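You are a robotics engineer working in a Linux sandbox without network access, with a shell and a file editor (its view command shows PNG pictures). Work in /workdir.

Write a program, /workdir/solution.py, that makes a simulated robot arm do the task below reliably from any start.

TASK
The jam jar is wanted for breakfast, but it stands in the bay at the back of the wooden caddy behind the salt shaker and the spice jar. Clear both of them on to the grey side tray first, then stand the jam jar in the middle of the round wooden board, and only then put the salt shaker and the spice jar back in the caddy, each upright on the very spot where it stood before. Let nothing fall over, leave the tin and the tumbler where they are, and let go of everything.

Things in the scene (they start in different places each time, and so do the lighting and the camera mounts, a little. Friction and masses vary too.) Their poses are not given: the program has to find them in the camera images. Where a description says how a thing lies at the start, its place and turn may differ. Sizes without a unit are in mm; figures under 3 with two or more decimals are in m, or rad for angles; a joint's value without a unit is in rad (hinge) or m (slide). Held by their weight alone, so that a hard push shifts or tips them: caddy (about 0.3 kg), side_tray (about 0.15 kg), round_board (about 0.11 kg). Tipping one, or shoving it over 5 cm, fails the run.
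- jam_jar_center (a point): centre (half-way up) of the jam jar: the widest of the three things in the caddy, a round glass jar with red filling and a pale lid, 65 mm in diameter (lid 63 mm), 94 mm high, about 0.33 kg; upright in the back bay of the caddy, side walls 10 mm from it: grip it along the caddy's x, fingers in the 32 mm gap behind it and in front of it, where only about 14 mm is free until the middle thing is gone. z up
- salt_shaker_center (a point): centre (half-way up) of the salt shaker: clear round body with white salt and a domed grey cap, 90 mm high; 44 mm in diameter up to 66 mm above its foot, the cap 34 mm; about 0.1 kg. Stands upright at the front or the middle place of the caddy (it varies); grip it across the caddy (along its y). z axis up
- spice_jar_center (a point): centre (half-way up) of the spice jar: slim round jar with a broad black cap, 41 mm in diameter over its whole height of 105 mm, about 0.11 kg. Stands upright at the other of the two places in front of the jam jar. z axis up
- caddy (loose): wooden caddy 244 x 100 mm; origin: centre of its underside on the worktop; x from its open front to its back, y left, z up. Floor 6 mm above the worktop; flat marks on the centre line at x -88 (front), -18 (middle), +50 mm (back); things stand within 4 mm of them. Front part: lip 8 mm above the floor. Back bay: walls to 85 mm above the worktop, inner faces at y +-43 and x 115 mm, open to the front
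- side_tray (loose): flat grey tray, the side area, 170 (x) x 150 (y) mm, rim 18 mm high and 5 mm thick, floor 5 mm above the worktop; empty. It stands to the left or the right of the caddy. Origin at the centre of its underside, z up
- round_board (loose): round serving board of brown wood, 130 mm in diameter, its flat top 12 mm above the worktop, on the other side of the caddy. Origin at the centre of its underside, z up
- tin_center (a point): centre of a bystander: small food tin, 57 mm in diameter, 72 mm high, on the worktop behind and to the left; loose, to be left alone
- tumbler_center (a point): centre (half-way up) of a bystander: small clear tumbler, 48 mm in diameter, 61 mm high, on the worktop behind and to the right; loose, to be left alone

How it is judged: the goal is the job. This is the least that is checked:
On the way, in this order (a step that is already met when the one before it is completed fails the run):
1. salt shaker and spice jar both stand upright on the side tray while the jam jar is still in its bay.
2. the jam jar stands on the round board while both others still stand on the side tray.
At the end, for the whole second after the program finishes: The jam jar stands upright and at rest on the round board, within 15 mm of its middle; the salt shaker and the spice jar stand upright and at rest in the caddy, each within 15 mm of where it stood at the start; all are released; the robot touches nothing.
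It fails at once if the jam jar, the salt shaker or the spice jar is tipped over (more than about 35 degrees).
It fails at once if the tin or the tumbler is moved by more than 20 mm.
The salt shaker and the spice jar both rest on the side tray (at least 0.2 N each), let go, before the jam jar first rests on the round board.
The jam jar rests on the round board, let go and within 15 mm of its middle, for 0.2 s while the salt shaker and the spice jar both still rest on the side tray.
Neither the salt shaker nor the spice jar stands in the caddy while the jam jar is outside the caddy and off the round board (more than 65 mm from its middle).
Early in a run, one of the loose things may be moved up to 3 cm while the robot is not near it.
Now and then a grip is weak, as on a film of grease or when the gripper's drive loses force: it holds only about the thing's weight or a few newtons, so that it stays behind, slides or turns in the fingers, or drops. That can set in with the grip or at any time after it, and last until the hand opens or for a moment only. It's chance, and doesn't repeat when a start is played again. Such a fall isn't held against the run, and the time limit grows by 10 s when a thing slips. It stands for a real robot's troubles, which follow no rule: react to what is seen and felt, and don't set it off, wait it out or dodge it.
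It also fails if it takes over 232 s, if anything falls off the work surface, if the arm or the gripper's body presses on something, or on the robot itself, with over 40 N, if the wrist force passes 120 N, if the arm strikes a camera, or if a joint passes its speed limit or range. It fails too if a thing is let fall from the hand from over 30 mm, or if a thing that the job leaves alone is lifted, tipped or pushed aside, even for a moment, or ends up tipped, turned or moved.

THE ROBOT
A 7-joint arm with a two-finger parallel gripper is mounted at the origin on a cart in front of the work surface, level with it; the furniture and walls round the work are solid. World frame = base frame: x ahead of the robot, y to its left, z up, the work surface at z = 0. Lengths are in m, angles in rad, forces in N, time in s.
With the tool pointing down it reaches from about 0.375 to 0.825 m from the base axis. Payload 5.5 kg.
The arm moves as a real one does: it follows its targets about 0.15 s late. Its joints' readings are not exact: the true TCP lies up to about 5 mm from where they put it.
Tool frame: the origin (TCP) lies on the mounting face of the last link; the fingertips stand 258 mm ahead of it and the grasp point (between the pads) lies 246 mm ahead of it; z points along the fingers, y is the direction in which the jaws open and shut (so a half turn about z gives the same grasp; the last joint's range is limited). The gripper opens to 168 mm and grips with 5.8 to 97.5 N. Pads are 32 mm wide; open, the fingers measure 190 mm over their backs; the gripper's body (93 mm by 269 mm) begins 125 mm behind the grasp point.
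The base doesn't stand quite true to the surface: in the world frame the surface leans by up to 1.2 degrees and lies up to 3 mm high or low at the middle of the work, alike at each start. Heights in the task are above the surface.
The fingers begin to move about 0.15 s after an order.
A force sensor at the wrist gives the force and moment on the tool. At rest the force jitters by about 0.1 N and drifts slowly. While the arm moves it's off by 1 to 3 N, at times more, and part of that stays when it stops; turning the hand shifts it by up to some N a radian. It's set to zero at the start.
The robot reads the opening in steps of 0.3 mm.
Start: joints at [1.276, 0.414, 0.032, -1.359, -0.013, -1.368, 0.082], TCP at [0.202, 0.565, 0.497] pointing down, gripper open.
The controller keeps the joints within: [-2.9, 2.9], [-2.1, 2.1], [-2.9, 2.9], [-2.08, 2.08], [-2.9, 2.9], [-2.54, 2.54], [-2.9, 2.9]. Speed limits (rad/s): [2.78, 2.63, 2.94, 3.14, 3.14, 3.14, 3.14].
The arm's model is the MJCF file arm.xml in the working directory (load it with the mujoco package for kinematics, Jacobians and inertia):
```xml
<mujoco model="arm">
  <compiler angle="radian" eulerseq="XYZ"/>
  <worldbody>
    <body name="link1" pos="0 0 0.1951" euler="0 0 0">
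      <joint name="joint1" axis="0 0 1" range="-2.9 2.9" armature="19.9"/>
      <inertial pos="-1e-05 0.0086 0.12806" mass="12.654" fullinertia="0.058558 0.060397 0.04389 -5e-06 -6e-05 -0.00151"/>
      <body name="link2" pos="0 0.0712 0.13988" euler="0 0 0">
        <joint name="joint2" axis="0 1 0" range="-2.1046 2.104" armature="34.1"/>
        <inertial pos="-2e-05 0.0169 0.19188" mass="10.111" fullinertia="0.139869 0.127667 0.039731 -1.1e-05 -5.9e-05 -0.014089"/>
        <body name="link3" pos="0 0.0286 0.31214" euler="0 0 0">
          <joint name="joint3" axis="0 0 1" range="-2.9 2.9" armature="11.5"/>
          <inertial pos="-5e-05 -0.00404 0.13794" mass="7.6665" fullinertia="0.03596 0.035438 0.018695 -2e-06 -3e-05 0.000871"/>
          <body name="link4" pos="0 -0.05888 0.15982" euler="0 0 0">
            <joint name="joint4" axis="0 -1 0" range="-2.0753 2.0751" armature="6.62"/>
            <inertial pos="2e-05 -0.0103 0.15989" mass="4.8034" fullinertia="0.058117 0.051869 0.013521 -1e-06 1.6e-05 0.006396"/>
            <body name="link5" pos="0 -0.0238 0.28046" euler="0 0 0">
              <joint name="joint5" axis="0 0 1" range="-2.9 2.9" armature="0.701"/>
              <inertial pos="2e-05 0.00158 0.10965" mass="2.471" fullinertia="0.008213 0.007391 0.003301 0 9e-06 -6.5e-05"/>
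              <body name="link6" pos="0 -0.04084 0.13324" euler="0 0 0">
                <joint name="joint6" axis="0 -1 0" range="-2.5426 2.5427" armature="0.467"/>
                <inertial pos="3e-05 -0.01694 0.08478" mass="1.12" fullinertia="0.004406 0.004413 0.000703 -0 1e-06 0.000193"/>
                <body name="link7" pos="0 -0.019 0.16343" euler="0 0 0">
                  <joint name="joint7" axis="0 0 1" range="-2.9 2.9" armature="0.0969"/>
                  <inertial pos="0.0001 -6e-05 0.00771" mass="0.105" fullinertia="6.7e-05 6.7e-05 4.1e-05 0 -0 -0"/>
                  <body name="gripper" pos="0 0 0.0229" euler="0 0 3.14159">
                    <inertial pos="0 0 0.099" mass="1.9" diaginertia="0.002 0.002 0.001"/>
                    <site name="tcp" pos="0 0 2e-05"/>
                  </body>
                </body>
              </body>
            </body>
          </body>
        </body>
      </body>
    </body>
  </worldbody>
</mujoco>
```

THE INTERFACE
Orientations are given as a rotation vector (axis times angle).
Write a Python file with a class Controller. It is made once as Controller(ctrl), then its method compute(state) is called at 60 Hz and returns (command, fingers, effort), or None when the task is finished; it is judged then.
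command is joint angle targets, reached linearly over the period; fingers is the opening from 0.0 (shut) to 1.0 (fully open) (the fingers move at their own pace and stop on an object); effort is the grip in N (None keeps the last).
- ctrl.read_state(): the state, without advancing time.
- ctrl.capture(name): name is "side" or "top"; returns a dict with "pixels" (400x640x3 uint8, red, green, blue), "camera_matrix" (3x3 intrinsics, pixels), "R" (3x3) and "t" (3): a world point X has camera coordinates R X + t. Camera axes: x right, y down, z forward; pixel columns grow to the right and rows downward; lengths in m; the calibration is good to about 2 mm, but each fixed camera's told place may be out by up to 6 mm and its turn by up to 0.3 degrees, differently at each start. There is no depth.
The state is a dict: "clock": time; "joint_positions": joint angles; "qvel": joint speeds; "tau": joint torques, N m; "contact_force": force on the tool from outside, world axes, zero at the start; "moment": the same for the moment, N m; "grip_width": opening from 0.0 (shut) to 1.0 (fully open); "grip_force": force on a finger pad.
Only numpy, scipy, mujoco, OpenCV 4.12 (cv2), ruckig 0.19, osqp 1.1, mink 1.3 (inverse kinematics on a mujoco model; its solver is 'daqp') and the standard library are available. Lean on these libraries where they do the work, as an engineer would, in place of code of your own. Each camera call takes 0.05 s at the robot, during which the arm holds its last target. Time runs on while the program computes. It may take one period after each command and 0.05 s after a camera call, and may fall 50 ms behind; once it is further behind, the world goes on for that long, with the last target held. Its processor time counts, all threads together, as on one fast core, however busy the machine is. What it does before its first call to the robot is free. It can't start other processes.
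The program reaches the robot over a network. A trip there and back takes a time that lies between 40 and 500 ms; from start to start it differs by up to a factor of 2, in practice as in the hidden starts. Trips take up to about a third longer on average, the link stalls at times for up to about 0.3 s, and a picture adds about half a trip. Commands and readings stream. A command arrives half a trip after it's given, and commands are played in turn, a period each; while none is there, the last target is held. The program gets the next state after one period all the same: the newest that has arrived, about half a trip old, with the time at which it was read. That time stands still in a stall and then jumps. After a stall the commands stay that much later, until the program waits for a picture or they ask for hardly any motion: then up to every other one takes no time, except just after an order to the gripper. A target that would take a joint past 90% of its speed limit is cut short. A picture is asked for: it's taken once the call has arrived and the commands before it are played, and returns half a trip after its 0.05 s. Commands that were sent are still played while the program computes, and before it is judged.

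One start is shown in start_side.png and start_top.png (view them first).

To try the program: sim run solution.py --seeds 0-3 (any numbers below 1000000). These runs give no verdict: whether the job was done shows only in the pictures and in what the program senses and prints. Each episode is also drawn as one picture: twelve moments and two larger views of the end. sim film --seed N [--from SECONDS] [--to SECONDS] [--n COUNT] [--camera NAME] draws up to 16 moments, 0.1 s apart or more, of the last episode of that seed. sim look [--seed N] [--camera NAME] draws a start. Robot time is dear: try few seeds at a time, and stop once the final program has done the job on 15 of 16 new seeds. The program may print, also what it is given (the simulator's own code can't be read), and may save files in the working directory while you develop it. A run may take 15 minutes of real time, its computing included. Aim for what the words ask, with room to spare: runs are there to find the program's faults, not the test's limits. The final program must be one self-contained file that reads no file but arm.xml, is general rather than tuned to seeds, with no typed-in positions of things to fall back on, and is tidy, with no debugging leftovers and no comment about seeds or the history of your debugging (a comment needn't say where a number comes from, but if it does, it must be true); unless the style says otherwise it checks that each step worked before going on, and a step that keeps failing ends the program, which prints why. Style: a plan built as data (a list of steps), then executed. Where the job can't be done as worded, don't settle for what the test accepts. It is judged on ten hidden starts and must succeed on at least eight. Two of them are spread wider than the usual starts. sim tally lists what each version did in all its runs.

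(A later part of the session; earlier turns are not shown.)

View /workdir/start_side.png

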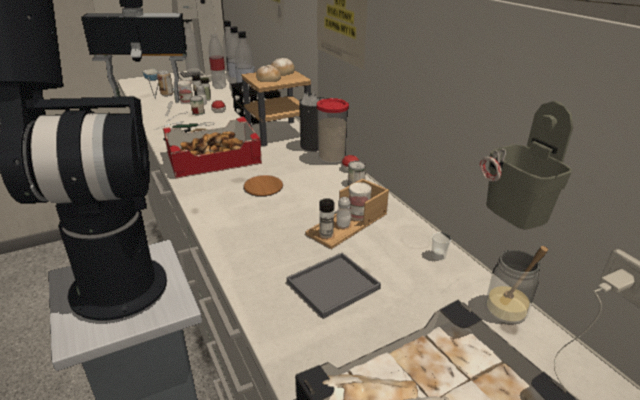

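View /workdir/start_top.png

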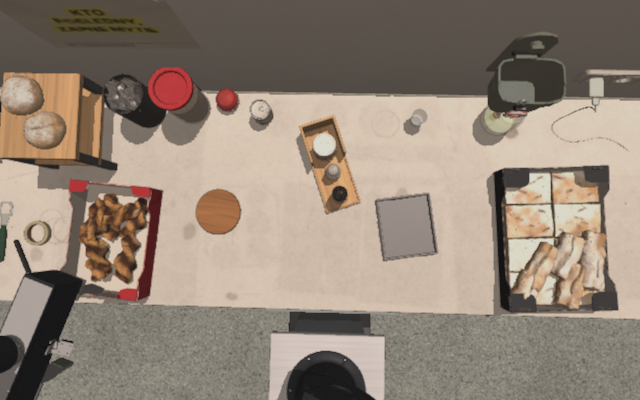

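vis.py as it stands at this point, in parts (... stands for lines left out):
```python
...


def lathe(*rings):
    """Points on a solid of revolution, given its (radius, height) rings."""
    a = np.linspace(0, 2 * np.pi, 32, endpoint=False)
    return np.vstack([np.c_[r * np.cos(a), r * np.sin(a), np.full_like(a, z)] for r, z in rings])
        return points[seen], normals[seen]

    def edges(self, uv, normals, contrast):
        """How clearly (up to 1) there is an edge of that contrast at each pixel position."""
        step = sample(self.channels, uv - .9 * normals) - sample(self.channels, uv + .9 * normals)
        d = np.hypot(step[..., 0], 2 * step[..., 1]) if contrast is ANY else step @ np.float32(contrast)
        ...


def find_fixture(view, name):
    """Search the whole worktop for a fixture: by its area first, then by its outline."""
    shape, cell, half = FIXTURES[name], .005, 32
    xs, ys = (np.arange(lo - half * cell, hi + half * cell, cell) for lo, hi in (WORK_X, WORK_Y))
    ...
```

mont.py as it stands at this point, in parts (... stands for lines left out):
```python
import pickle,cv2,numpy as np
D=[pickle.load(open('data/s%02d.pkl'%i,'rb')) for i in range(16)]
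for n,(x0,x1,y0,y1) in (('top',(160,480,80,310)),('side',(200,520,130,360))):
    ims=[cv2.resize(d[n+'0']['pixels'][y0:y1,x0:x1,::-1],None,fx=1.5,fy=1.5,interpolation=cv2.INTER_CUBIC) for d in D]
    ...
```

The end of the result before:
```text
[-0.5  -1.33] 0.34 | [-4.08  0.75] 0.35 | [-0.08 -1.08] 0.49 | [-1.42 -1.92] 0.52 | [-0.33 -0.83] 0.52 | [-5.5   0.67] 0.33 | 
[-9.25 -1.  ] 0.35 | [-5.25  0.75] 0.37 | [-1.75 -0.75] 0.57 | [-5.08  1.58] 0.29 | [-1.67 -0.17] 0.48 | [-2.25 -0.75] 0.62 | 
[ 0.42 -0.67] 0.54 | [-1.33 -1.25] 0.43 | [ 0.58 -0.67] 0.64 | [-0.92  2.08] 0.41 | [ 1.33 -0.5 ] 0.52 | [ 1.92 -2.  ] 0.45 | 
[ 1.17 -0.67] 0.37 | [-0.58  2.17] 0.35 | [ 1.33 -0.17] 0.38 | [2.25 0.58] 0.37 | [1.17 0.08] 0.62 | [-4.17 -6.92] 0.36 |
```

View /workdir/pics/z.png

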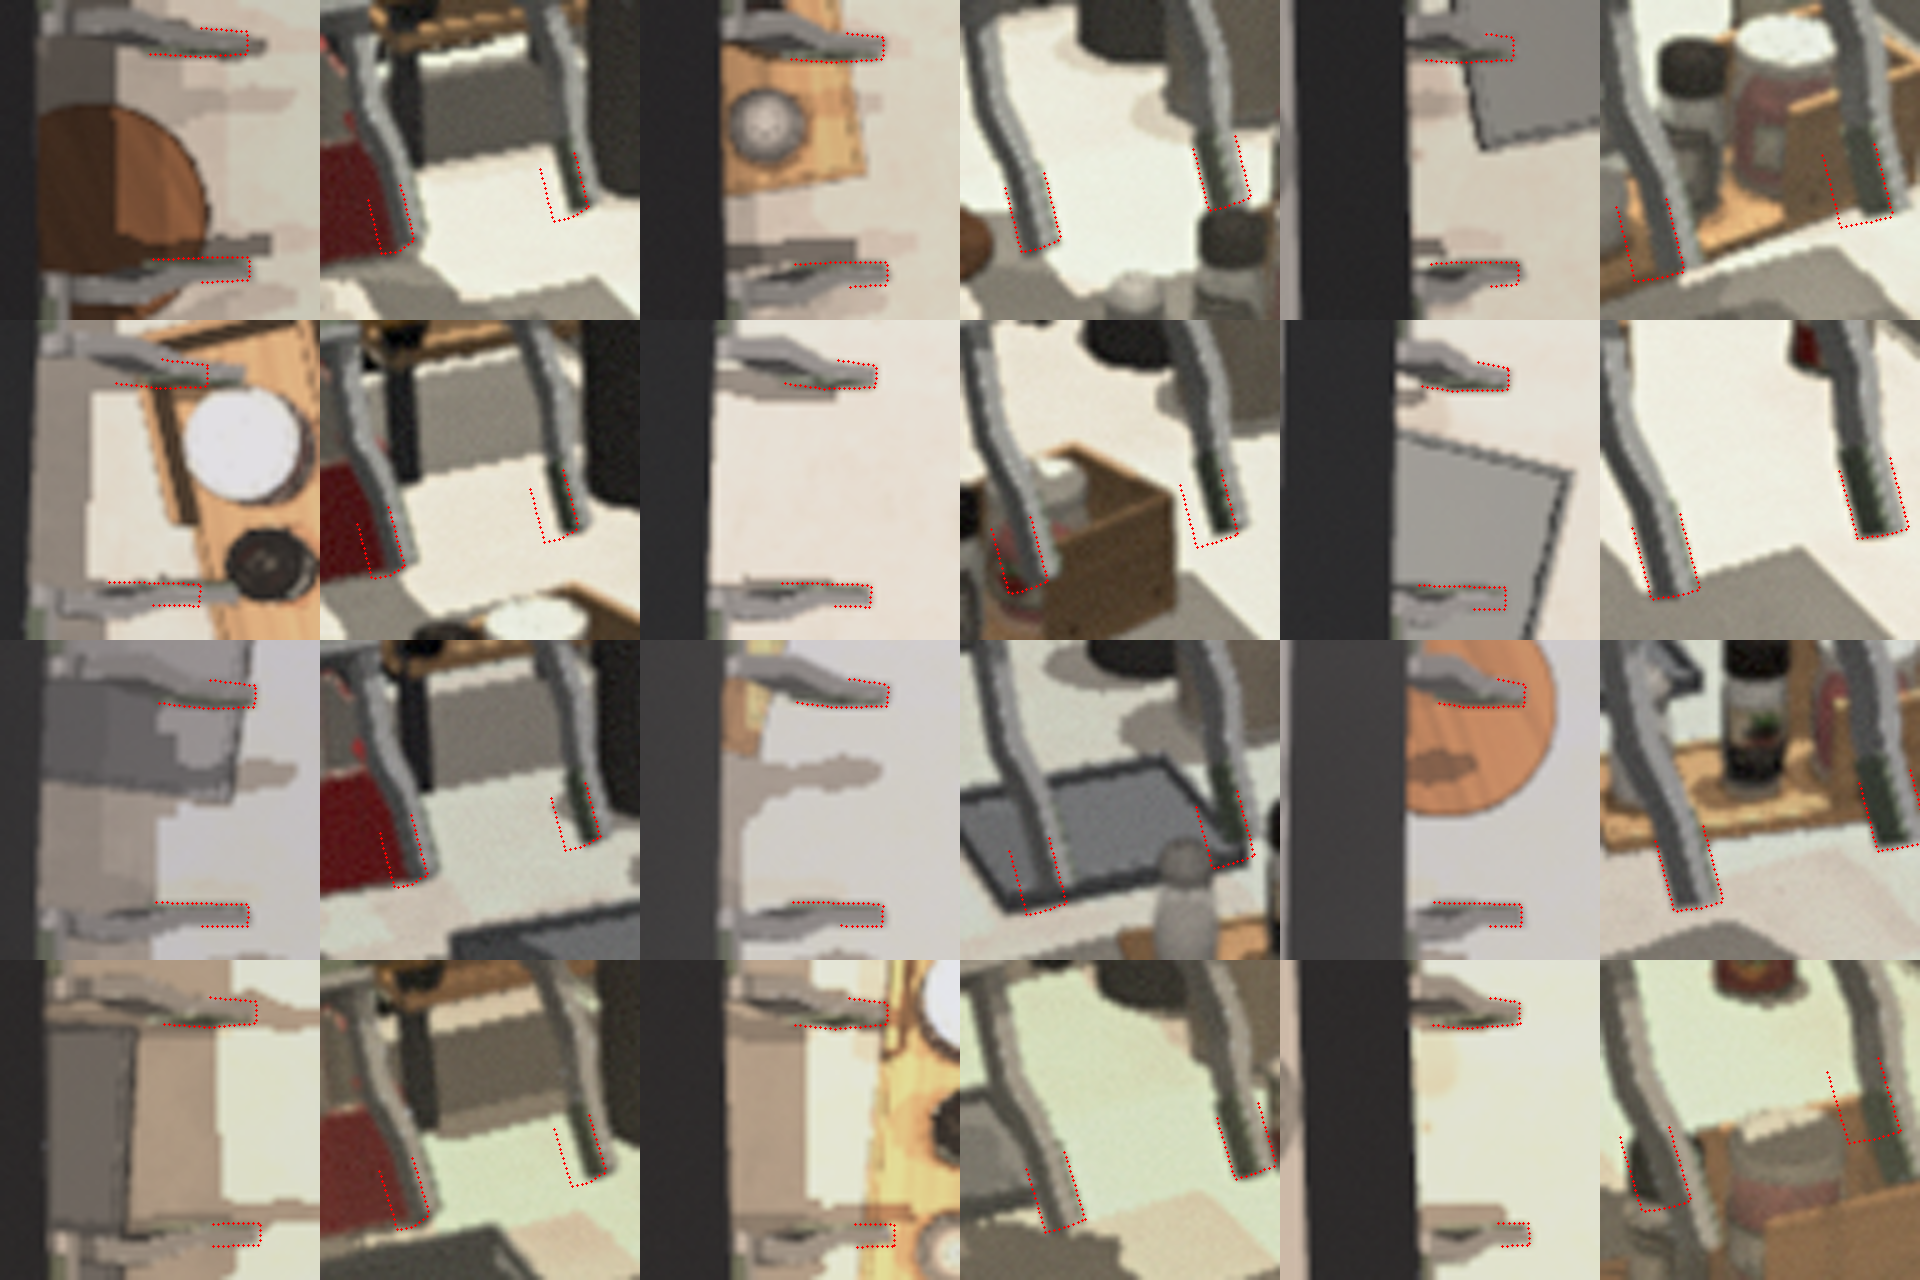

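```bash
cd /workdir; cat > solution.py <<'E'
"""Fetch the jam jar from the back of the caddy and put the two things in front of it back.

The program first calibrates both cameras against its own fingertips, then builds a plan (a list
of Step) and executes it, looking after every step whether it worked. Things are carried just
clear of the rims, so one that slips comes down upright and can be gripped again.

Lengths are in m. Positions are in the worktop's frame, and a pose is (x, y, z, yaw). The hand's
pose is that of its grasp point, and its yaw is the direction in which the jaws open.
"""
import itertools
from dataclasses import dataclass

import cv2
import mink
import mujoco
import numpy as np
import ruckig
from scipy.optimize import least_squares
from scipy.spatial.transform import Rotation

cv2.setNumThreads(1)

PERIOD = 1 / 60
ACROSS = -np.pi / 2     # yaw of jaws that open from left to right
TRIES = 5               # attempts at a step before giving up


class Failure(Exception):
    """The job cannot go on."""


class Setback(Exception):
    """This attempt at a step went wrong."""


# ---------------------------------------------------------------- geometry

def box(xs, ys, zs):
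    return np.array(list(itertools.product(xs, ys, zs)), float)


def lathe(*rings):
    """Points on a solid of revolution, given its (radius, height) rings."""
    a = np.linspace(0, 2 * np.pi, 32, endpoint=False)
    return np.vstack([np.c_[r * np.cos(a), r * np.sin(a), np.full_like(a, z)] for r, z in rings])


def placed(points, poses):
    """Points (P, 3) moved to one pose (4,) or to many (..., 4)."""
    x, y, z, yaw = np.moveaxis(np.asarray(poses, float)[..., None], -2, 0)
    px, py, pz = np.asarray(points, float).T
    c, s = np.cos(yaw), np.sin(yaw)
    return np.stack([x + c * px - s * py, y + s * px + c * py, z + pz], axis=-1)


def local(points, pose):
    """One point or many (P, 3 or more) in the frame of a pose."""
    offsets = np.asarray(points)[..., :3] - pose[:3]
    return placed(offsets.reshape(-1, 3), (0, 0, 0, -pose[3])).reshape(offsets.shape)


def pose_at(point, frame, yaw=0.):
    """The pose of a point that is given in the frame of another pose."""
    return np.r_[placed([point], frame)[0], yaw]


def raised(pose, z):
    return np.r_[pose[:2], z, pose[3]]


def apart(a, b):
    return float(np.linalg.norm(a[:2] - b[:2]))


# ---------------------------------------------------------------- what the task describes

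# How an outline stands out, as weights on a picture's (brightness, woodiness); ANY is any edge.
DARK, PALE, WOOD, PLAIN, ANY = (-1., 0.), (1., 0.), (0., 2.), (0., -2.), None


@dataclass(frozen=True, eq=False)
class Shape:
    solids: tuple       # convex point sets
    contrast: tuple


@dataclass(frozen=True, eq=False)
class Fixture:
    """Something to stand things on."""
    shape: Shape
    half: tuple         # half its length and width, or its radius alone
    rim: float          # thickness
    floor: float        # height

    def distance(self, points, pose):
        """How far points lie outside its edge; negative inside."""
        xy = np.abs(local(points, pose)[..., :2])
        if len(self.half) == 1:
            return np.linalg.norm(xy, axis=-1) - self.half[0]
        return corner_distance(xy - self.half)


@dataclass(frozen=True, eq=False)
class Thing:
    shapes: tuple       # its whole outline first, its plainest feature last
    radius: float
    height: float
    hold: float         # height of the grasp point above its foot
    effort: float       # grip, N


def corner_distance(d):
    """Signed distance of points (..., 2) from the quadrant where both coordinates are negative."""
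    return np.linalg.norm(np.maximum(d, 0), axis=-1) + np.minimum(d.max(axis=-1), 0)


BAY_TOP = .085
BAY_WALLS = (box((.018, .122), (-.05, -.043), (0, BAY_TOP)), box((.018, .122), (.043, .05), (0, BAY_TOP)),
             box((.115, .122), (-.05, .05), (0, BAY_TOP)))
BAY_POSTS = np.vstack([box(np.linspace(.0215, .1185, 15), (-.0465, .0465), [0]),
                       box([.1185], np.linspace(-.04, .04, 12), [0])])
FRONT, MIDDLE, BACK = -.088, -.018, .05     # places along the caddy
MOUTH = -.055                               # on the caddy's centre line, well clear of the bay

FIXTURES = {
    "caddy": Fixture(Shape((box((-.122, .122), (-.05, .05), (0, .014)), np.vstack(BAY_WALLS)), WOOD),
                     (.122, .05), .007, .006),
    "tray": Fixture(Shape((box((-.085, .085), (-.075, .075), (0, .018)),), DARK), (.085, .075), .005, .005),
    "board": Fixture(Shape((lathe((.065, 0), (.065, .012)),), WOOD), (.065,), 0., .012),
}
SHAKER = (lathe((.022, 0), (.022, .058), (.016, .066)), lathe((.017, .066), (.017, .078), (.012, .086), (.004, .09)))
THINGS = {
    "salt": Thing((Shape(SHAKER, ANY), Shape(SHAKER, PLAIN)), .022, .090, .040, 15.),
    "spice": Thing((Shape((lathe((.0205, 0), (.0205, .105)),), ANY),
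                    Shape((lathe((.0205, .082), (.0205, .105)),), DARK)), .0205, .105, .052, 15.),
    "jam": Thing((Shape((lathe((.0325, 0), (.0325, .07), (.0315, .094)),), ANY),
                  Shape((lathe((.0315, .094)),), PALE)), .0325, .094, .056, 25.),
}

# The hand, in the frame of its pose: x along the jaws, z up.
GRASP_POINT, TIP, FULL_OPENING = .246, .012, .168
PAD, FINGER, KNUCKLE = .016, .011, .018     # half a pad's width; thickness at the tip and higher up
BODY = box((-.135, .135), (-.047, .047), (.125, .225))
BODY_RIM = np.vstack([box(np.linspace(-.135, .135, 10), (-.047, .047), [0]),
                      [(.16, .07, 0), (.19, .09, 0), (0, -.085, 0)]])   # with its cable stub and bracket

# The room: the free worktop, the back wall, and the corners that tall fixed furniture takes up.
WORK_X, WORK_Y = (.25, .80), (-.44, .44)
WALL_X, CORNER_X, CORNER_Y = .828, .70, .345

HOVER = .148        # height of the empty hand, with its fingertips above everything
CARRY = .030        # height of a carried thing's foot
LOOKOUT = np.array([.22, .40, .22, ACROSS])     # where the arm hides nothing from the cameras


# ---------------------------------------------------------------- vision

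@dataclass(frozen=True, eq=False)
class Camera:
    K: np.ndarray
    R: np.ndarray
    t: np.ndarray

    @property
    def position(self):
        return -self.R.T @ self.t

    def project(self, points):
        p = points @ (self.K @ self.R).T + self.K @ self.t
        return p[..., :2] / p[..., 2:]

    def corrected(self, turn, shift):
        R = Rotation.from_rotvec(turn).as_matrix() @ self.R
        return Camera(self.K, R, -R @ (self.position + shift))

    def in_frame(self, R, t):
        return Camera(self.K, self.R @ R, self.R @ t + self.t)


def sample(image, uv):
    if not uv.size:
        return np.zeros(uv.shape[:-1] + image.shape[2:])
    flat = uv.astype(np.float32).reshape(-1, uv.shape[-2], 2)
    out = cv2.remap(image, flat, None, cv2.INTER_LINEAR, borderMode=cv2.BORDER_REPLICATE)
    return out.reshape(uv.shape[:-1] + image.shape[2:])


def outward(edges):
    return np.c_[edges[:, 1], -edges[:, 0]] / np.linalg.norm(edges, axis=1)[:, None]


class View:
    """A picture, as brightness and woodiness relative to the worktop's colour."""

    def __init__(self, camera, pixels, white=None):
        self.camera = camera
        rgb = cv2.GaussianBlur(pixels.astype(np.float32), (0, 0), .5)
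        if white is None:
            worktop = box(np.linspace(*WORK_X, 30), np.linspace(*WORK_Y, 40), [0])
            white = np.median(sample(rgb, camera.project(worktop)), axis=0)
        self.white = white
        r, g, b = cv2.split(rgb / white)
        self.channels = cv2.merge([(r + g + b) / 3, (r - b) / (r + b + .15)])

    def covered(self, uv, solids, margin=0.):
        """Which pixel positions lie within the silhouette of any of the solids."""
        inside = np.zeros(uv.shape[:-1], bool)
        for solid in solids:
            hull = cv2.convexHull(self.camera.project(solid).astype(np.float32))[:, 0]
            n = outward(np.roll(hull, -1, axis=0) - hull)
            inside |= (uv @ n.T - (hull * n).sum(axis=1) < margin).all(axis=-1)
        return inside

    def outline(self, shape, pose):
        """A shape's silhouette: points in its own frame, and their outward normals in the picture."""
        solids = [placed(s, pose) for s in shape.solids]
        points, normals = [], []
        for i, solid in enumerate(shape.solids):
            uv = self.camera.project(solids[i]).astype(np.float32)
            ring = cv2.convexHull(uv, returnPoints=False)[:, 0]
            ring = np.r_[ring, ring[0]]
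            edges = np.diff(uv[ring], axis=0)
            arc = np.r_[0, np.cumsum(np.linalg.norm(edges, axis=1))]
            at = np.arange(.5, arc[-1], max(1., arc[-1] / 120))
            p = np.stack([np.interp(at, arc, c) for c in solid[ring].T], axis=1)
            n = outward(edges[np.searchsorted(arc, at) - 1])
            seen = ~self.covered(self.camera.project(placed(p, pose)) + .5 * n, solids[:i] + solids[i + 1:])
            points.append(p[seen])
            normals.append(n[seen])
        return np.vstack(points), np.vstack(normals)

    def edges(self, uv, normals, contrast):
        """How clearly (up to 1) there is an edge of that contrast at each pixel position."""
        step = sample(self.channels, uv - .9 * normals) - sample(self.channels, uv + .9 * normals)
        d = np.hypot(step[..., 0], 2 * step[..., 1]) if contrast is ANY else step @ np.float32(contrast)
        return d / (np.abs(d) + .15)

    def spot(self, point, uv, normals, contrast, weights=None):
        """Where a point appears, found by sliding an outline that is tied to it; and the score."""
        shift, score = search(
            lambda d: np.average(self.edges(uv + d[:, None], normals, contrast), axis=1, weights=weights),
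            (0, 0), (8, 8), (.75, .75))
        return self.camera.project(point) + shift, score


def search(score, start, span, step):
    """Maximise a score on a grid about start, then on two finer ones; gives the best point and score."""
    best, span, step = (np.array(a, float) for a in (start, span, step))
    for _ in range(3):
        axes = [d * np.arange(-round(s / d), round(s / d) + 1) for s, d in zip(span, step)]
        grid = best + np.stack(np.meshgrid(*axes), axis=-1).reshape(-1, len(best))
        scores = score(grid)
        best = grid[scores.argmax()]
        span, step = np.minimum(span, step), step / 3
    return best, float(scores.max())


def fit(views, shapes, pose, reach, turn=0., hidden=lambda view: ()):
    """The pose within reach and turn of the given one whose visible outline fits best, and its score."""
    for span in ((reach, reach, 0, turn), (.003, .003, 0, min(turn, .035))):
        parts = []
        for view, shape in itertools.product(views, shapes):
            points, normals = view.outline(shape, pose)
            seen = ~view.covered(view.camera.project(placed(points, pose)), hidden(view), 1.)
            parts.append((view, points[seen], normals[seen], shape.contrast))
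        count = max(sum(len(p[1]) for p in parts), 30)
        pose, score = search(
            lambda poses: sum(v.edges(v.camera.project(placed(p, poses)), n, c).sum(axis=1)
                              for v, p, n, c in parts) / count, pose, span, (.003, .003, 1, .035))
    return pose, score


def find_fixture(view, name):
    """Search the whole worktop for a fixture: by its area first, then by its outline."""
    shape, cell, half = FIXTURES[name].shape, .005, 32
    xs, ys = (np.arange(lo - half * cell, hi + half * cell, cell) for lo, hi in (WORK_X, WORK_Y))
    ground = box(xs, ys, [.015]).reshape(len(xs), len(ys), 3)
    plan = sample(view.channels, view.camera.project(ground)) - np.float32([1, 0])
    plan = np.clip(plan @ np.float32(shape.contrast), 0, .25 if shape.contrast is DARK else .45)
    yaws = [0.] if name == "board" else np.arange(-.9, .91, .1)
    maps = []
    for yaw in yaws:
        inside = np.zeros((2 * half + 1,) * 2, np.float32)
        footprint = placed(shape.solids[0], (0, 0, 0, yaw))[:, 1::-1] / cell + half
        cv2.fillConvexPoly(inside, cv2.convexHull(np.int32(footprint.round())), 1)
        around = cv2.dilate(inside, np.ones((7, 7))) - inside
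        maps.append(cv2.matchTemplate(plan, inside / inside.sum() - around / around.sum(), cv2.TM_CCORR))
    heat, turn = np.max(maps, axis=0), np.argmax(maps, axis=0)
    worth_a_try, fits = .6 * heat.max(), []
    while not fits or (len(fits) < 4 and heat.max() > worth_a_try):
        i, j = np.unravel_index(heat.argmax(), heat.shape)
        guess = np.array([xs[i + half], ys[j + half], 0, yaws[turn[i, j]]])
        fits.append(fit([view], [shape], guess, .021, 0 if name == "board" else .105))
        cv2.circle(heat, (int(j), int(i)), 8, -1, -1)
    pose, score = max(fits, key=lambda f: f[1])
    if score < .35:
        raise Failure(f"cannot find the {name}")
    return pose


def find_all(top):
    """The poses of the fixtures and of the things in the caddy, from the top view."""
    poses = {name: find_fixture(top, name) for name in FIXTURES}

    def at(name, place):
        guess = pose_at((place, 0, FIXTURES["caddy"].floor), poses["caddy"])
        return fit([top], THINGS[name].shapes[-1:], guess, .012)

    spice, salt = max(((FRONT, MIDDLE), (MIDDLE, FRONT)), key=lambda places: at("spice", places[0])[1])
    for name, place in (("jam", BACK), ("spice", spice), ("salt", salt)):
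        poses[name], score = at(name, place)
        if score < .25:
            raise Failure(f"cannot find the {name} in the caddy")
    return poses


def shapes_of(name):
    return (FIXTURES[name].shape,) if name in FIXTURES else THINGS[name].shapes


# ---------------------------------------------------------------- calibration

def hand_rotation(yaw, lean=0.):
    """The tool frame pointing down, then leant about the jaws' axis."""
    jaws, down = np.array([np.cos(yaw), np.sin(yaw), 0]), np.array([0, 0, -1.])
    return Rotation.from_rotvec(lean * jaws).as_matrix() @ np.c_[np.cross(jaws, down), jaws, down]


def fingertips(rotation, opening):
    """The straight ends of both fingers, about the grasp point."""
    return tuple(box((-PAD, PAD), (side * opening / 2, side * (opening / 2 + FINGER - .001)), (-.025, TIP))
                 @ rotation.T for side in (-1, 1))


def spot_fingers(view, point, rotation, opening):
    """Where the grasp point appears in a picture, and the score of the fingertips' outline."""
    points, normals = view.outline(Shape(fingertips(rotation, opening), DARK), np.r_[point, 0])
    along = points @ rotation[:, 2]
    weights = np.select([along > TIP - .001, along > -.024], [3., 1.], 0.)
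    return view.spot(point, view.camera.project(points + point), normals, DARK, weights)


def showing_poses(view, yaw, lean, opening, ys):
    """Hand poses, best first, that show the fingertips against bare worktop."""
    tips = np.vstack(fingertips(hand_rotation(yaw, lean), opening))
    around = (tips[:, None] + box((-.015, 0, .015), (-.015, 0, .015), [0])).reshape(-1, 3)
    points = box(np.arange(.44, .63, .02), np.arange(*ys, .02), [.16])
    behind = sample(view.channels, view.camera.project(points[:, None] + around))
    clutter = np.abs(behind - (1, 0)).sum(axis=2).clip(.1, .4).mean(axis=1)
    cost = clutter + .05 * np.linalg.norm(points[:, :2] - (.54, np.mean(ys)), axis=1)
    return [np.r_[points[i], yaw] for i in np.argsort(cost)]


def adjust(views, poses, sightings):
    """Correct both cameras and find the worktop's lean, all in the frame the arm believes in.

    sightings are (camera, grasp point, pixel). The fixtures and lids tie the two cameras together.
    Returns the cameras in the worktop's frame, and that frame's rotation and origin.
    """
    ties = {name: shapes_of(name)[-1] for name in poses if name != "salt"}
    centres = np.array([placed(np.vstack(shape.solids), poses[name]).mean(axis=0) for name, shape in ties.items()])
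    seen = {}
    for key, view in views.items():
        outlines = [view.outline(shape, poses[name]) for name, shape in ties.items()]
        seen[key] = np.array([
            view.spot(centre, view.camera.project(placed(points, poses[name])), normals, shape.contrast)[0]
            for centre, (points, normals), (name, shape) in zip(centres, outlines, ties.items())])
    spread = np.r_[np.tile(np.repeat((.003, .004), 3), 2), .008, .006, .004, np.full(2 * len(ties), .03)]
    middle = np.r_[centres[:, :2].mean(axis=0), 0]

    def unpack(x):
        x = x * spread
        cameras = {key: view.camera.corrected(*x[6 * i:6 * i + 6].reshape(2, 3))
                   for i, (key, view) in enumerate(views.items())}
        R = Rotation.from_rotvec((x[12], x[13], 0)).as_matrix()
        return cameras, R, middle - R @ middle + (0, 0, x[14]), centres + np.pad(x[15:].reshape(-1, 2), ((0, 0), (0, 1)))

    def residuals(x):
        cameras, R, t, points = unpack(x)
        misses = [cameras[key].project(point) - pixel for key, point, pixel in sightings]
        misses += [(cameras[key].project(points @ R.T + t) - seen[key]).ravel() for key in views]
        return np.r_[np.concatenate(misses) / .35, x]

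    cameras, R, t, _ = unpack(least_squares(residuals, np.zeros(len(spread)), loss="soft_l1", f_scale=1.5).x)
    return {key: camera.in_frame(R, t) for key, camera in cameras.items()}, R, t


# ---------------------------------------------------------------- the scene and the room in it

def room_for_body(poses):
    """Distance of the hand's body from the wall and the furniture, for hand poses (..., 4)."""
    rim = placed(BODY_RIM, poses)
    corners = corner_distance(np.stack([CORNER_X - rim[..., 0], CORNER_Y - np.abs(rim[..., 1])], axis=-1))
    return np.minimum(WALL_X - rim[..., 0], corners).min(axis=-1)


def yaws_at(pose, near):
    """Hand poses on a spot, turned every way that the last joint allows, in steps from a given yaw."""
    yaws = near + np.radians(np.arange(-135, 61, 5))
    yaws = yaws[np.abs(np.arctan2(pose[1], pose[0]) + ACROSS - yaws) < 2.5]
    return np.c_[np.tile(pose[:3], (len(yaws), 1)), yaws]


class Scene:
    """Where everything is believed to stand."""

    def __init__(self, poses):
        self.poses = poses

    def support(self, pose):
        """The name of the fixture under a pose, or None for the worktop."""
        return next((n for n, f in FIXTURES.items() if f.distance(pose, self.poses[n]) < 0), None)

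    def floor(self, pose):
        support = self.support(pose)
        return FIXTURES[support].floor if support else 0.

    def in_front_of(self, name, view):
        """Solids of the scene that may hide something from a camera."""
        def depth(points):
            return apart(points.reshape(-1, points.shape[-1]).mean(axis=0), view.camera.position)
        solids = [placed(s, self.poses[n]) for n in THINGS if n != name for s in THINGS[n].shapes[0].solids]
        if name != "caddy":
            solids += [placed(wall, self.poses["caddy"]) for wall in BAY_WALLS]
        return [s for s in solids if name in FIXTURES or depth(s) < depth(self.poses[name])]

    def locate(self, name, views, robot=()):
        """Find something again. Returns its pose, its score, and whether it has clearly been moved."""
        pose, turns = self.poses[name], name in ("caddy", "tray")

        def hidden(view):
            return self.in_front_of(name, view) + list(robot)

        near, near_score = fit(views, shapes_of(name), pose, .003, .035 * turns, hidden)
        if near_score < .5:
            far, far_score = fit(views, shapes_of(name), pose, .039, .21 * turns, hidden)
            if far_score > max(near_score + .08, .3):
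                return far, far_score, True
        return near, near_score, False

    def move_fixture(self, name, pose):
        """Take a new pose for a fixture, and with it for whatever stands on it."""
        for thing in THINGS:
            if self.support(self.poses[thing]) == name:
                self.poses[thing] = pose_at(local(self.poses[thing], self.poses[name]), pose)
        self.poses[name] = pose

    def update(self, views):
        """Find everything again in unobstructed views."""
        for name in (*FIXTURES, *THINGS):
            pose, score, _ = self.locate(name, views)
            if score < .2:
                raise Failure(f"cannot see the {name} standing anywhere near where it was")
            if name in FIXTURES:
                self.move_fixture(name, pose)
            else:
                self.poses[name] = raised(pose, self.floor(pose))

    def room(self, name, points):
        """Distance of points (..., 3) from the bay's walls and the things other than the named one."""
        others = [n for n in THINGS if n != name]
        centres = np.vstack([placed(BAY_POSTS, self.poses["caddy"])[:, :2]] + [self.poses[n][:2] for n in others])
        radii = np.r_[np.full(len(BAY_POSTS), .0035), [THINGS[n].radius for n in others]]
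        return (np.linalg.norm(points[..., None, :2] - centres, axis=-1) - radii).min(axis=-1)

    def best_hand(self, name, pose, opening, by_lid=False):
        """The hand's pose on a spot with most room for fingers and body, and the body's room there."""
        square = self.poses["caddy"][3] + ACROSS if self.support(pose) == "caddy" else ACROSS
        hands = yaws_at(pose, square)
        reach = opening / 2 + FINGER
        fingers = placed(box((-reach, -opening / 2, opening / 2, reach), (-PAD, 0, PAD), [0]), hands)
        finger_room = 0 if by_lid else np.minimum(self.room(name, fingers).min(axis=1), .012)
        body_room = room_for_body(hands)
        best = np.argmax(20 * finger_room + np.minimum(body_room, .035) - .004 * np.abs(hands[:, 3] - square))
        return hands[best], body_room[best]

    def tray_spots(self):
        """Two spots on the tray, well apart and with room for the hand; the one far from the caddy first."""
        tray = self.poses["tray"]
        spots = box((-.04, -.02, 0, .02, .04), (-.03, 0, .03), [FIXTURES["tray"].floor])
        poses = [pose_at(spot, tray) for spot in spots]
        merit = [min(room_for_body(yaws_at(p, ACROSS)).max(), .05) + min(np.hypot(*p[:2]) - .44, 0)
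                 - .1 * abs(spot[1]) for p, spot in zip(poses, spots)]
        pairs = [p for p in itertools.combinations(range(len(spots)), 2) if apart(*spots[list(p)]) > .079]
        pair = max(pairs, key=lambda p: merit[p[0]] + merit[p[1]])
        mouth = pose_at((MOUTH, 0, 0), self.poses["caddy"])
        return [spots[i] for i in sorted(pair, key=lambda i: -apart(poses[i], mouth))]

    def route(self, name, start, goal):
        """Hand poses that take a thing from start to goal round the others and the bay's walls."""
        caddy = self.poses["caddy"]

        def way_out(end):
            if self.support(end) != "caddy" or local(end, caddy)[0] < MOUTH + .01:
                return [end]
            mouth = raised(pose_at((MOUTH, 0, 0), caddy, end[3]), end[2])
            return [end, mouth, np.r_[mouth[:3], caddy[3] + ACROSS]]

        if self.support(start) == self.support(goal) and apart(start, goal) < .04:
            return [start, goal]
        head, tail = way_out(start), way_out(goal)[::-1]
        a, b = head[-1], tail[0]
        vias = np.vstack([(a + b) / 2 + (x, y, 0, 0) for x, y, _ in box(*[np.arange(-.14, .15, .02)] * 2, [0])])
        u = np.linspace(0, 1, 12)[:, None, None]
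        paths = np.concatenate([a + u * (vias - a), vias + u * (b - vias)])
        sweep = np.hypot(THINGS[name].radius + KNUCKLE, PAD)
        squeeze = (np.maximum(sweep + .025 - self.room(name, paths), 0) ** 2
                   + np.maximum(.025 - room_for_body(paths), 0) ** 2
                   + np.maximum(min(.44, np.hypot(*a[:2]), np.hypot(*b[:2])) - np.linalg.norm(paths[..., :2], axis=-1), 0) ** 2)
        strides = np.linalg.norm(np.diff(paths[..., :2], axis=0), axis=-1)
        cost = (strides * (1 + 2000 * (squeeze[1:] + squeeze[:-1]))).sum(axis=0)
        straight = np.linalg.norm(vias - (a + b) / 2, axis=1).argmin()
        return head + ([] if cost[straight] < cost.min() + .01 else [vias[cost.argmin()]]) + tail

    def resting_place(self, name, pose):
        """The nearest spot where a thing would stand flat, clear of rims and of the other things."""
        spots = pose[:3] + box(*[np.arange(-.08, .081, .004)] * 2, [0])
        radius = THINGS[name].radius
        good = self.room(name, spots) > radius + .004
        for key, fixture in FIXTURES.items():
            distance = fixture.distance(spots, self.poses[key])
            good &= (distance > radius + .004) | (distance < -(radius + fixture.rim + .003))
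        cost = np.linalg.norm(spots - pose[:3], axis=1) + ~good
        return np.r_[spots[cost.argmin()], pose[3]]


# ---------------------------------------------------------------- the arm

class Arm:
    """Cartesian motion and the gripper. Its generators yield once a control period."""

    def __init__(self, state):
        self.model = mujoco.MjModel.from_xml_path("arm.xml")
        self.configuration = mink.Configuration(self.model)
        self.reach_task = mink.FrameTask("tcp", "site", position_cost=1., orientation_cost=.5)
        self.elbow_task = mink.PostureTask(self.model, cost=[0, 0, .01, 0, 0, 0, 0])
        self.elbow_task.set_target(np.zeros(7))
        self.limits = [mink.ConfigurationLimit(self.model, gain=.2, min_distance_from_limits=.02)]
        self.state = state
        self.joints = np.array(state["joint_positions"])
        self.opening, self.effort, self.lean = FULL_OPENING, 15., 0.
        self.force_bias = np.zeros(3)
        self.set_worktop(np.eye(3), np.zeros(3))
        self.start_rotation = self.measured()[1]

    def set_worktop(self, R, t):
        self.worktop = R, t
        point, rotation = self.forward(self.joints)
        yaw = np.arctan2(rotation[1, 1], rotation[0, 1])
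        self.pose = np.r_[point, yaw - 2 * np.pi * (yaw > np.pi / 2)]

    def forward(self, joints):
        self.configuration.update(joints)
        tool = self.configuration.get_transform_frame_to_world("tcp", "site").as_matrix()
        R, t = self.worktop
        return R.T @ (tool[:3, 3] + GRASP_POINT * tool[:3, 2] - t), R.T @ tool[:3, :3]

    def measured(self):
        """The grasp point and the tool's rotation."""
        return self.forward(self.state["joint_positions"])

    @property
    def width(self):
        return self.state["grip_width"] * FULL_OPENING

    @property
    def force(self):
        """The force on the hand, less the part that only comes from turning it."""
        return self.state["contact_force"] - (self.measured()[1] - self.start_rotation) @ self.force_bias

    def learn_force_bias(self, readings):
        """Fit the sensor's offset, which turns with the hand, to (rotation, force) readings in free air."""
        turns = np.vstack([rotation - self.start_rotation for rotation, _ in readings])
        self.force_bias = np.linalg.lstsq(turns, np.concatenate([f for _, f in readings]), rcond=.05)[0]

    def solids(self):
        """Rough convex bounds of fingers, hand and arm, which hide things from the cameras."""
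        point, _ = self.measured()
        hand, w = np.r_[point, self.pose[3]], self.width / 2
        parts = [np.vstack([box((s * w, s * (w + FINGER)), (-PAD, PAD), [-TIP]),
                            box((s * w, s * (w + KNUCKLE)), (-PAD, PAD), (.04, .125))]) for s in (-1, 1)]
        parts = [placed(p, hand) for p in (*parts, BODY, box((-.02, .02), (-.085, -.04), (.1, .15)))]
        ball = lathe((.06, -.08), (.11, 0), (.06, .08))
        links = [self.configuration.data.body(n).xpos for n in ("gripper", "link6", "link4", "link2")]
        return parts + [np.vstack([a + ball, b + ball]) for a, b in zip(links, links[1:])]

    def aim(self, pose, lean):
        self.pose, self.lean = pose, lean
        R, t = self.worktop
        rotation = R @ hand_rotation(pose[3], lean)
        self.reach_task.set_target(mink.SE3.from_rotation_and_translation(
            mink.SO3.from_matrix(rotation), R @ pose[:3] + t - GRASP_POINT * rotation[:, 2]))
        self.configuration.update(self.joints)
        for _ in range(2):
            self.configuration.integrate_inplace(mink.solve_ik(
                self.configuration, [self.reach_task, self.elbow_task], 1., "daqp", 1e-4, limits=self.limits), 1.)
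        self.joints = self.configuration.q

    def move(self, goal, speed, lean=0., round_base=False, guard=lambda: None):
        """Move in a line, or in an arc round the base. Stops early if the guard gives a reason, and returns it."""
        a, b = np.r_[self.pose, self.lean], np.r_[goal, lean]
        length = max(np.linalg.norm((b - a)[:3]), 1e-4)
        turn = max(np.linalg.norm((b - a)[3:]), 1e-4)
        if round_base:
            for end in (a, b):
                end[:2] = np.hypot(*end[:2]), np.arctan2(end[1], end[0])
        timing, now, then = ruckig.Ruckig(1, PERIOD), ruckig.InputParameter(1), ruckig.OutputParameter(1)
        now.current_position, now.target_position = [0.], [1.]
        now.max_velocity = [min(speed / length, 1.3 / turn)]
        now.max_acceleration = [min(max(2.5 * speed, .1) / length, 2.5 / turn)]
        now.max_jerk = [6 * now.max_acceleration[0]]
        reason, result = None, ruckig.Result.Working
        while result == ruckig.Result.Working:
            result = timing.update(now, then)
            then.pass_to_input(now)
            at = a + then.new_position[0] * (b - a)
            if round_base:
                at[:2] = at[0] * np.cos(at[1]), at[0] * np.sin(at[1])
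            self.aim(at[:4], at[4])
            yield
            if not reason and (reason := guard()):
                now.control_interface = ruckig.ControlInterface.Velocity
                now.max_acceleration, now.max_jerk = [2 * now.max_acceleration[0]], [4 * now.max_jerk[0]]
        return reason

    def wait(self, seconds, until=lambda: None):
        """Hold still for so long, or until the condition gives something, which is returned."""
        for _ in range(round(seconds / PERIOD)):
            yield
            if result := until():
                return result

    def settle(self, guard=lambda: None):
        """Wait until the readings show the arm at its target, or the guard gives a reason."""
        target = self.forward(self.joints)[0]
        yield from self.wait(1.5, lambda: guard() or (
            np.linalg.norm(self.measured()[0] - target) < .0007 and np.abs(self.state["qvel"]).max() < .02))
        return guard()

    def bump_guard(self, limit):
        """A guard that trips when the force departs from its present value."""
        before = self.force
        return lambda: "the hand bumped into something" if np.linalg.norm(self.force - before) > limit else None

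    def feel_down(self, z):
        """Creep down towards z and stay at the height where something is first felt. Returns whether it was."""
        before = self.force[2]
        felt = []

        def touching():
            if not felt and self.force[2] - before > 2.:
                felt.append(self.measured()[0][2])
            return bool(felt)

        if (yield from self.move(raised(self.pose, z), .004, guard=touching)) or (yield from self.settle(touching)):
            yield from self.move(raised(self.pose, felt[0]), .03)
        return bool(felt)

    def open(self, opening):
        self.opening = opening
        if not (yield from self.wait(2.5, lambda: abs(self.width - opening) < .002)):
            raise Setback("the fingers are blocked")

    def close(self, effort):
        self.opening, self.effort = 0., effort
        widths = []

        def stopped():
            widths.append((self.state["clock"], self.width))
            earlier = [w for t, w in widths if t < self.state["clock"] - .2]
            return earlier and abs(earlier[-1] - self.width) < .0005 and self.width < widths[0][1] - .004

        yield from self.wait(2.5, stopped)


# ---------------------------------------------------------------- the plan

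@dataclass(frozen=True, eq=False)
class Step:
    """Stand a thing on a spot, given in a fixture's frame, to within a tolerance."""
    thing: str
    fixture: str
    spot: np.ndarray
    tolerance: float


def make_plan(scene, homes):
    """homes are the spots in the caddy on which the things stood at the start."""
    front, middle = sorted(("salt", "spice"), key=lambda name: homes[name][0])
    far, near = scene.tray_spots()
    return [
        Step(front, "tray", far, .012),
        Step(middle, "tray", near, .012),
        Step("jam", "board", np.array([0, 0, FIXTURES["board"].floor]), .007),
        Step(middle, "caddy", homes[middle], .007),
        Step(front, "caddy", homes[front], .007),
    ]


class Controller:
    def __init__(self, ctrl):
        self.ctrl = ctrl
        self.arm = Arm(ctrl.read_state())
        self.cameras, self.whites = {}, {}
        self.scene = None
        self.job = self.run()

    def compute(self, state):
        self.arm.state = state
        try:
            next(self.job)
        except StopIteration:
            return None
        return self.arm.joints, self.arm.opening / FULL_OPENING, self.arm.effort

    def say(self, text):
        print(f"{self.arm.state['clock']:6.1f} s  {text}")

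    def run(self):
        try:
            homes = yield from self.survey()
            plan = make_plan(self.scene, homes)
            for step in plan:
                yield from self.execute(step)
            for step in {step.thing: step for step in plan}.values():
                yield from self.execute(step)
            self.say("done")
        except Failure as why:
            self.say(f"giving up: {why}")

    # ------------------------------------------------------------ looking

    def view(self, name):
        shot = self.ctrl.capture(name)
        self.arm.state = self.ctrl.read_state()
        camera = self.cameras.setdefault(name, Camera(shot["camera_matrix"], shot["R"], shot["t"]))
        view = View(camera, shot["pixels"], self.whites.get(name))
        self.whites[name] = view.white
        return view

    def look(self):
        """Take the arm out of the way and find everything again."""
        yield from self.arm.move(LOOKOUT, .55, round_base=True)
        self.scene.update([self.view("top"), self.view("side")])

    def survey(self):
        """Calibrate and find everything. Returns the spots on which the things stand in the caddy."""
        arm = self.arm
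        views = {name: self.view(name) for name in ("top", "side")}
        poses = find_all(views["top"])
        arm.opening = .1
        sightings, forces = [], []
        for name, yaw, lean, bands in (("top", -np.pi, .6, ((.1, .27), (-.08, .09), (-.26, -.09))),
                                       ("side", ACROSS - 1.8, 0., ((-.3, -.11), (-.08, .15)))):
            for ys in bands:
                candidates = showing_poses(views[name], yaw, lean, arm.opening, ys)
                for pose in (candidates[0], next(c for c in candidates if apart(c, candidates[0]) > .05)):
                    yield from arm.move(pose, .5, lean, round_base=True)
                    yield from arm.wait(.4)
                    view = self.view(name)
                    point, rotation = arm.measured()
                    forces.append((rotation, arm.state["contact_force"]))
                    pixel, score = spot_fingers(view, point, rotation, arm.width)
                    if score > .45:
                        sightings.append((name, point, pixel))
                        break
            if not any(sighting[0] == name for sighting in sightings):
                raise Failure(f"cannot see the fingers in the {name} camera")
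        yield from arm.move(LOOKOUT, .55, round_base=True)
        arm.learn_force_bias(forces)
        self.cameras, R, t = adjust(views, poses, sightings)
        arm.set_worktop(R, t)
        for name, view in views.items():
            view.camera = self.cameras[name]
        self.scene = Scene(find_all(views["top"]))
        self.scene.update(list(views.values()))
        homes = {name: local(self.scene.poses[name], self.scene.poses["caddy"]) for name in THINGS}
        yield from self.look()
        return homes

    def sag(self, name, hold):
        """How far the side camera shows a held thing to have slid down in the fingers."""
        view = self.view("side")
        return view, 0.

    # ------------------------------------------------------------ steps

    def goal(self, step):
        return pose_at(step.spot, self.scene.poses[step.fixture])

    def execute(self, step):
        """Attempt a step until the cameras show that it is done."""
        tries = 0
        while (miss := apart(self.scene.poses[step.thing], self.goal(step))) > step.tolerance:
            if tries == TRIES:
                raise Failure(f"the {step.thing} is not on its spot on the {step.fixture} after {TRIES} tries")
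            tries += 1
            try:
                yield from self.transfer(step)
            except Setback as why:
                self.say(f"{step.thing}: {why}")
            yield from self.arm.move(raised(self.arm.pose, HOVER), .2)
            yield from self.look()
        if tries:
            self.say(f"the {step.thing} stands on the {step.fixture}, {1000 * miss:.0f} mm from its spot")

    def transfer(self, step):
        """One attempt: grip the thing, carry it and let go of it."""
        name, scene = step.thing, self.scene
        thing = THINGS[name]
        opening = 2 * thing.radius + .02
        hand, room = scene.best_hand(name, scene.poses[name], opening)
        by_lid = room < .012 and name == "jam" and scene.support(hand) == "caddy"
        if by_lid:
            self.say("the wall leaves no room to grip the jam lengthwise: drawing it forward by its lid")
            hand, _ = scene.best_hand(name, scene.poses[name], opening, by_lid)
        hold = BAY_TOP + .004 + TIP - hand[2] if by_lid else thing.hold
        yield from self.reach(name, raised(hand, hand[2] + hold), opening, by_lid)
        try:
            hold = self.arm.pose[2] - hand[2]
            slipped = yield from self.grip(thing)
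            if by_lid:
                yield from self.draw_forward(slipped)
            else:
                yield from self.carry(step, hold, opening, slipped)
        except Setback:
            yield from self.bring_to_rest(name)
            raise
        finally:
            if sys_ok():
                pass

E
python - <<'E'
s=open('/workdir/solution.py').read()
i=s.index("        try:\n            hold = self.arm.pose[2] - hand[2]")
s=s[:i]+'''        hold = self.arm.pose[2] - hand[2]
        try:
            slipped = yield from self.grip(thing)
            if by_lid:
                yield from self.draw_forward(slipped)
            else:
                yield from self.carry(step, hold, opening, slipped)
        except Setback as why:
            self.say(f"{name}: {why}; setting it down")
            yield from self.arm.move(scene.resting_place(name, self.arm.pose), .04)
        yield from self.set_down(name, hold, opening)

    def reach(self, name, hand, opening, by_lid):
        """Bring the open fingers down round a thing."""
        arm = self.arm
        arm.opening = opening
        yield from arm.move(raised(hand, HOVER), .55, round_base=True)
        yield from arm.wait(.25)
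        view = self.view("side")
        for watched in filter(None, (self.scene.support(hand), name)):
            if self.scene.locate(watched, [view], arm.solids())[2]:
                raise Setback(f"the {watched} has been moved")
        yield from arm.open(opening)
        bumped = arm.bump_guard(5.)
        stop = raised(hand, hand[2] + .005 * by_lid)
        if why := (yield from arm.move(stop, .07, guard=bumped)) or (yield from arm.settle(bumped)):
            raise Setback(why)
        if by_lid and (yield from arm.feel_down(hand[2])):
            yield from arm.move(raised(arm.pose, arm.pose[2] + .002), .03)

    def grip(self, thing):
        """Close on a thing. Returns a guard that trips when the grip gives way."""
        arm = self.arm
        yield from arm.close(thing.effort)
        width = arm.width
        if abs(width - 2 * thing.radius) > .006:
            raise Setback(f"the fingers closed to {1000 * width:.0f} mm")

        def slipped():
            if arm.state["grip_force"] < .5 * thing.effort or abs(arm.width - width) > .002:
                return "the grip gave way"

        if why := slipped():
            raise Setback(why)
        return slipped

    def follow(self, poses, speed, slipped):
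        """Carry through hand poses, stopping at a slip or a bump."""
        bumped = self.arm.bump_guard(6.)
        for pose in poses:
            if np.abs(pose - self.arm.pose).max() > .0005:
                if why := (yield from self.arm.move(pose, speed, guard=lambda: slipped() or bumped())):
                    raise Setback(why)

    def draw_forward(self, slipped):
        """Bring the jam jar out of the bay, barely off the floor."""
        up = raised(self.arm.pose, self.arm.pose[2] + .004)
        mouth = raised(pose_at((MOUTH, 0, 0), self.scene.poses["caddy"], up[3]), up[2])
        yield from self.follow([up, mouth], .05, slipped)

    def carry(self, step, hold, opening, slipped):
        """Lift a thing and take it above its spot, checking the hold at the start and before the last rim."""
        arm, scene, name = self.arm, self.scene, step.thing

        def route():
            hand, _ = scene.best_hand(name, self.goal(step), opening)
            return scene.route(name, arm.pose, raised(hand, arm.pose[2]))

        yield from self.follow([raised(arm.pose, CARRY + hold)], .06, slipped)
        yield from self.check_hold(name, hold, slipped)
        approach = up_to(route(), lambda points: FIXTURES[step.fixture].distance(
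            points, scene.poses[step.fixture]) < THINGS[name].radius + .012)
        if approach:
            yield from self.follow(approach, .12, slipped)
            views = [self.view("top")]
            views.append((yield from self.check_hold(name, hold, slipped)))
            pose, _, moved = scene.locate(step.fixture, views, arm.solids())
            if moved:
                self.say(f"the {step.fixture} has been moved")
                scene.move_fixture(step.fixture, pose)
        yield from self.follow(route(), .12, slipped)

    def check_hold(self, name, hold, slipped):
        """Make sure that a thing still hangs where it was gripped. Returns the side view."""
        yield from self.arm.wait(.3, slipped)
        view = self.view("side")
        self.scene.poses[name] = raised(self.arm.pose, self.arm.pose[2] - hold)
        if why := slipped():
            raise Setback(why)
        return view

    def set_down(self, name, hold, opening):
        """Lower a thing until it is felt to stand, and let go."""
        arm, scene = self.arm, self.scene
        floor = scene.floor(arm.pose)
        yield from arm.settle()
        if arm.width > THINGS[name].radius and arm.pose[2] > floor + hold + .001:
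            bumped = arm.bump_guard(4.)
            close_above = raised(arm.pose, min(floor + hold + .005, arm.pose[2]))
            if (yield from arm.move(close_above, .04, guard=bumped)) or (yield from arm.settle(bumped)):
                yield from arm.move(raised(arm.pose, arm.measured()[0][2]), .03)
            else:
                yield from arm.feel_down(floor + hold - .005)
        scene.poses[name] = np.r_[arm.pose[:2], floor, 0]
        yield from arm.open(opening)
'''
s=s.replace('''    def sag(self, name, hold):
        """How far the side camera shows a held thing to have slid down in the fingers."""
        view = self.view("side")
        return view, 0.

''','')
s=s.replace('''class Scene:
''','''def up_to(route, reached):
    """The poses of a route before the first point at which a condition holds; none if it holds at once."""
    for i, (a, b) in enumerate(zip(route, route[1:])):
        line = np.linspace(a, b, 100)
        hits = np.flatnonzero(reached(line))
        if len(hits):
            return route[1:i + 1] + [line[hits[0]]] if i or hits[0] else []
    return route[1:]


class Scene:
''')
open('/workdir/solution.py','w').write(s)
E
cat > mkdev.py <<'E'
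import sys
s=open('solution.py').read()
s+='''

import pickle as _pk, time as _tm
_Base=Controller
class _Spy:
    def __init__(s,c,o): s.c=c;s.o=o
    def read_state(s): return s.c.read_state()
    def capture(s,n):
        r=s.c.capture(n);o=s.o
        import inspect
        o.shots.append(dict(name=n,shot=r,state=s.c.read_state(),who=[f.function for f in inspect.stack(0)[2:6]],pose=o.arm.pose.copy(),worktop=o.arm.worktop,
            cam=None if n not in o.cameras else (o.cameras[n].K,o.cameras[n].R,o.cameras[n].t),white=o.whites.get(n),poses=None if o.scene is None else {k:v.copy() for k,v in o.scene.poses.items()}))
        return r
_sf=spot_fingers
def spot_fingers(v,p,r,o):
    a=_sf(v,p,r,o);print('   fingers',p.round(2),(a[0]-v.camera.project(p)).round(2),round(a[1],2));return a
_lo=Scene.locate
_L=[]
def _loc(s,n,v,robot=()):
    a=_lo(s,n,v,robot);_L.append((n,len(v),len(robot),a[1],a[2],a[0]-s.poses[n]))
    if a[2] or a[1]<.33 or apart(a[0],s.poses[n])>.004: print('   locate',n,len(v),len(robot),round(a[1],2),a[2],((a[0]-s.poses[n])*1e3).round(1))
    return a
Scene.locate=_loc
_fd=Arm.feel_down
def _feel(s,z):
    r=yield from _fd(s,z);print('   felt',r,'%.1f mm'%((s.pose[2]-z-.005)*1e3));return r
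Arm.feel_down=_feel
class Controller(_Base):
    def __init__(s,c):
        s.shots=[];s.log=[];super().__init__(_Spy(c,s))
    def compute(s,st):
        r=super().compute(st)
        g=s.job;n=[]
        while g is not None and g.gi_frame: n.append(g.gi_code.co_name);g=g.gi_yieldfrom
        s.log.append((st,s.arm.pose.copy(),s.arm.opening,'/'.join(n[2:]),s.arm.force,s.arm.measured()[0]))
        if r is None:
            R,t=s.arm.worktop;print('   worktop',np.degrees(Rotation.from_matrix(R).as_rotvec()).round(2),round((R@[.55,0,0]+t)[2]*1e3,1))
            f='data/r%06d.pkl'%int(abs(s.shots[0]['shot']['t'][0])*1e6);print('   ',f)
            _pk.dump((s.log,s.shots,_L),open(f,'wb'))
        return r
'''
if len(sys.argv)>1: s+=open(sys.argv[1]).read()
open('dev.py','w').write(s)
E
cat > t3.py <<'E'
from solution import *
import pickle,time
np.set_printoptions(precision=3,suppress=True,linewidth=200)
st=pickle.load(open('data/s00.pkl','rb'))['st'];a=Arm(st)
def go(p,v,lean=0,rb=True):
    q=[a.joints.copy()];e=0;t=time.process_time()
    for _ in a.move(np.array(p),v,lean,rb):
        q.append(a.joints.copy());e=max(e,np.linalg.norm(a.forward(a.joints)[0]-a.pose[:3]))
    print(p,'T %.1f'%(len(q)/60),'err %.1f mm'%(e*1e3),'v %.2f'%(np.abs(np.diff(q,axis=0)).max()*60),a.joints,'%.1f ms'%((time.process_time()-t)/len(q)*1e3))
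go([.44,.26,.16,-np.pi],.5,.6);go([.44,0,.16,-np.pi],.5,.6);go([.44,-.26,.16,-np.pi],.5,.6);print(a.forward(a.joints)[1][:,2]);go([.44,-.12,.16,-3.37],.5);go([.44,0,.16,-3.37],.5);go(LOOKOUT,.55)
for x in(.44,.41,.38):
    go([x,0,HOVER,ACROSS],.55);go([x,0,.046,ACROSS],.07,0,False);go([x,0.1,.07,ACROSS],.12,0,False);go([x,0.1,HOVER,ACROSS],.2,0,False);go(LOOKOUT,.55)
go([.33,-.33,HOVER,ACROSS],.55);go(LOOKOUT,.55);go([.75,0,HOVER,ACROSS],.55)
for i in range(16):
    d=pickle.load(open('data/s%02d.pkl'%i,'rb'));c=d['top0'];sc=Scene(find_all(View(Camera(c['camera_matrix'],c['R'],c['t']),c['pixels'])))
    homes={n:local(sc.poses[n],sc.poses['caddy']) for n in THINGS};print(i,{k:(v[:2]*1e3).round(0).tolist() for k,v in homes.items()})
    for s in make_plan(sc,homes)[:3]:
        o=2*THINGS[s.thing].radius+.02;h,r=sc.best_hand(s.thing,sc.poses[s.thing],o);g,r2=sc.best_hand(s.thing,pose_at(s.spot,sc.poses[s.fixture]),o);t=time.process_time()
        rt=sc.route(s.thing,h,g);t=time.process_time()-t;L=np.vstack([np.linspace(a_,b_,30) for a_,b_ in zip(rt,rt[1:])])
        print('   ',s.thing,s.spot[:2],'yaw %.2f %.2f'%(h[3]-sc.poses['caddy'][3],g[3]),'room %.3f %.3f'%(r,r2),len(rt),'clr %.3f'%(sc.room(s.thing,L).min()-THINGS[s.thing].radius),'%.2fs'%t)
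        sc.poses[s.thing]=g
E
python t3.py
```

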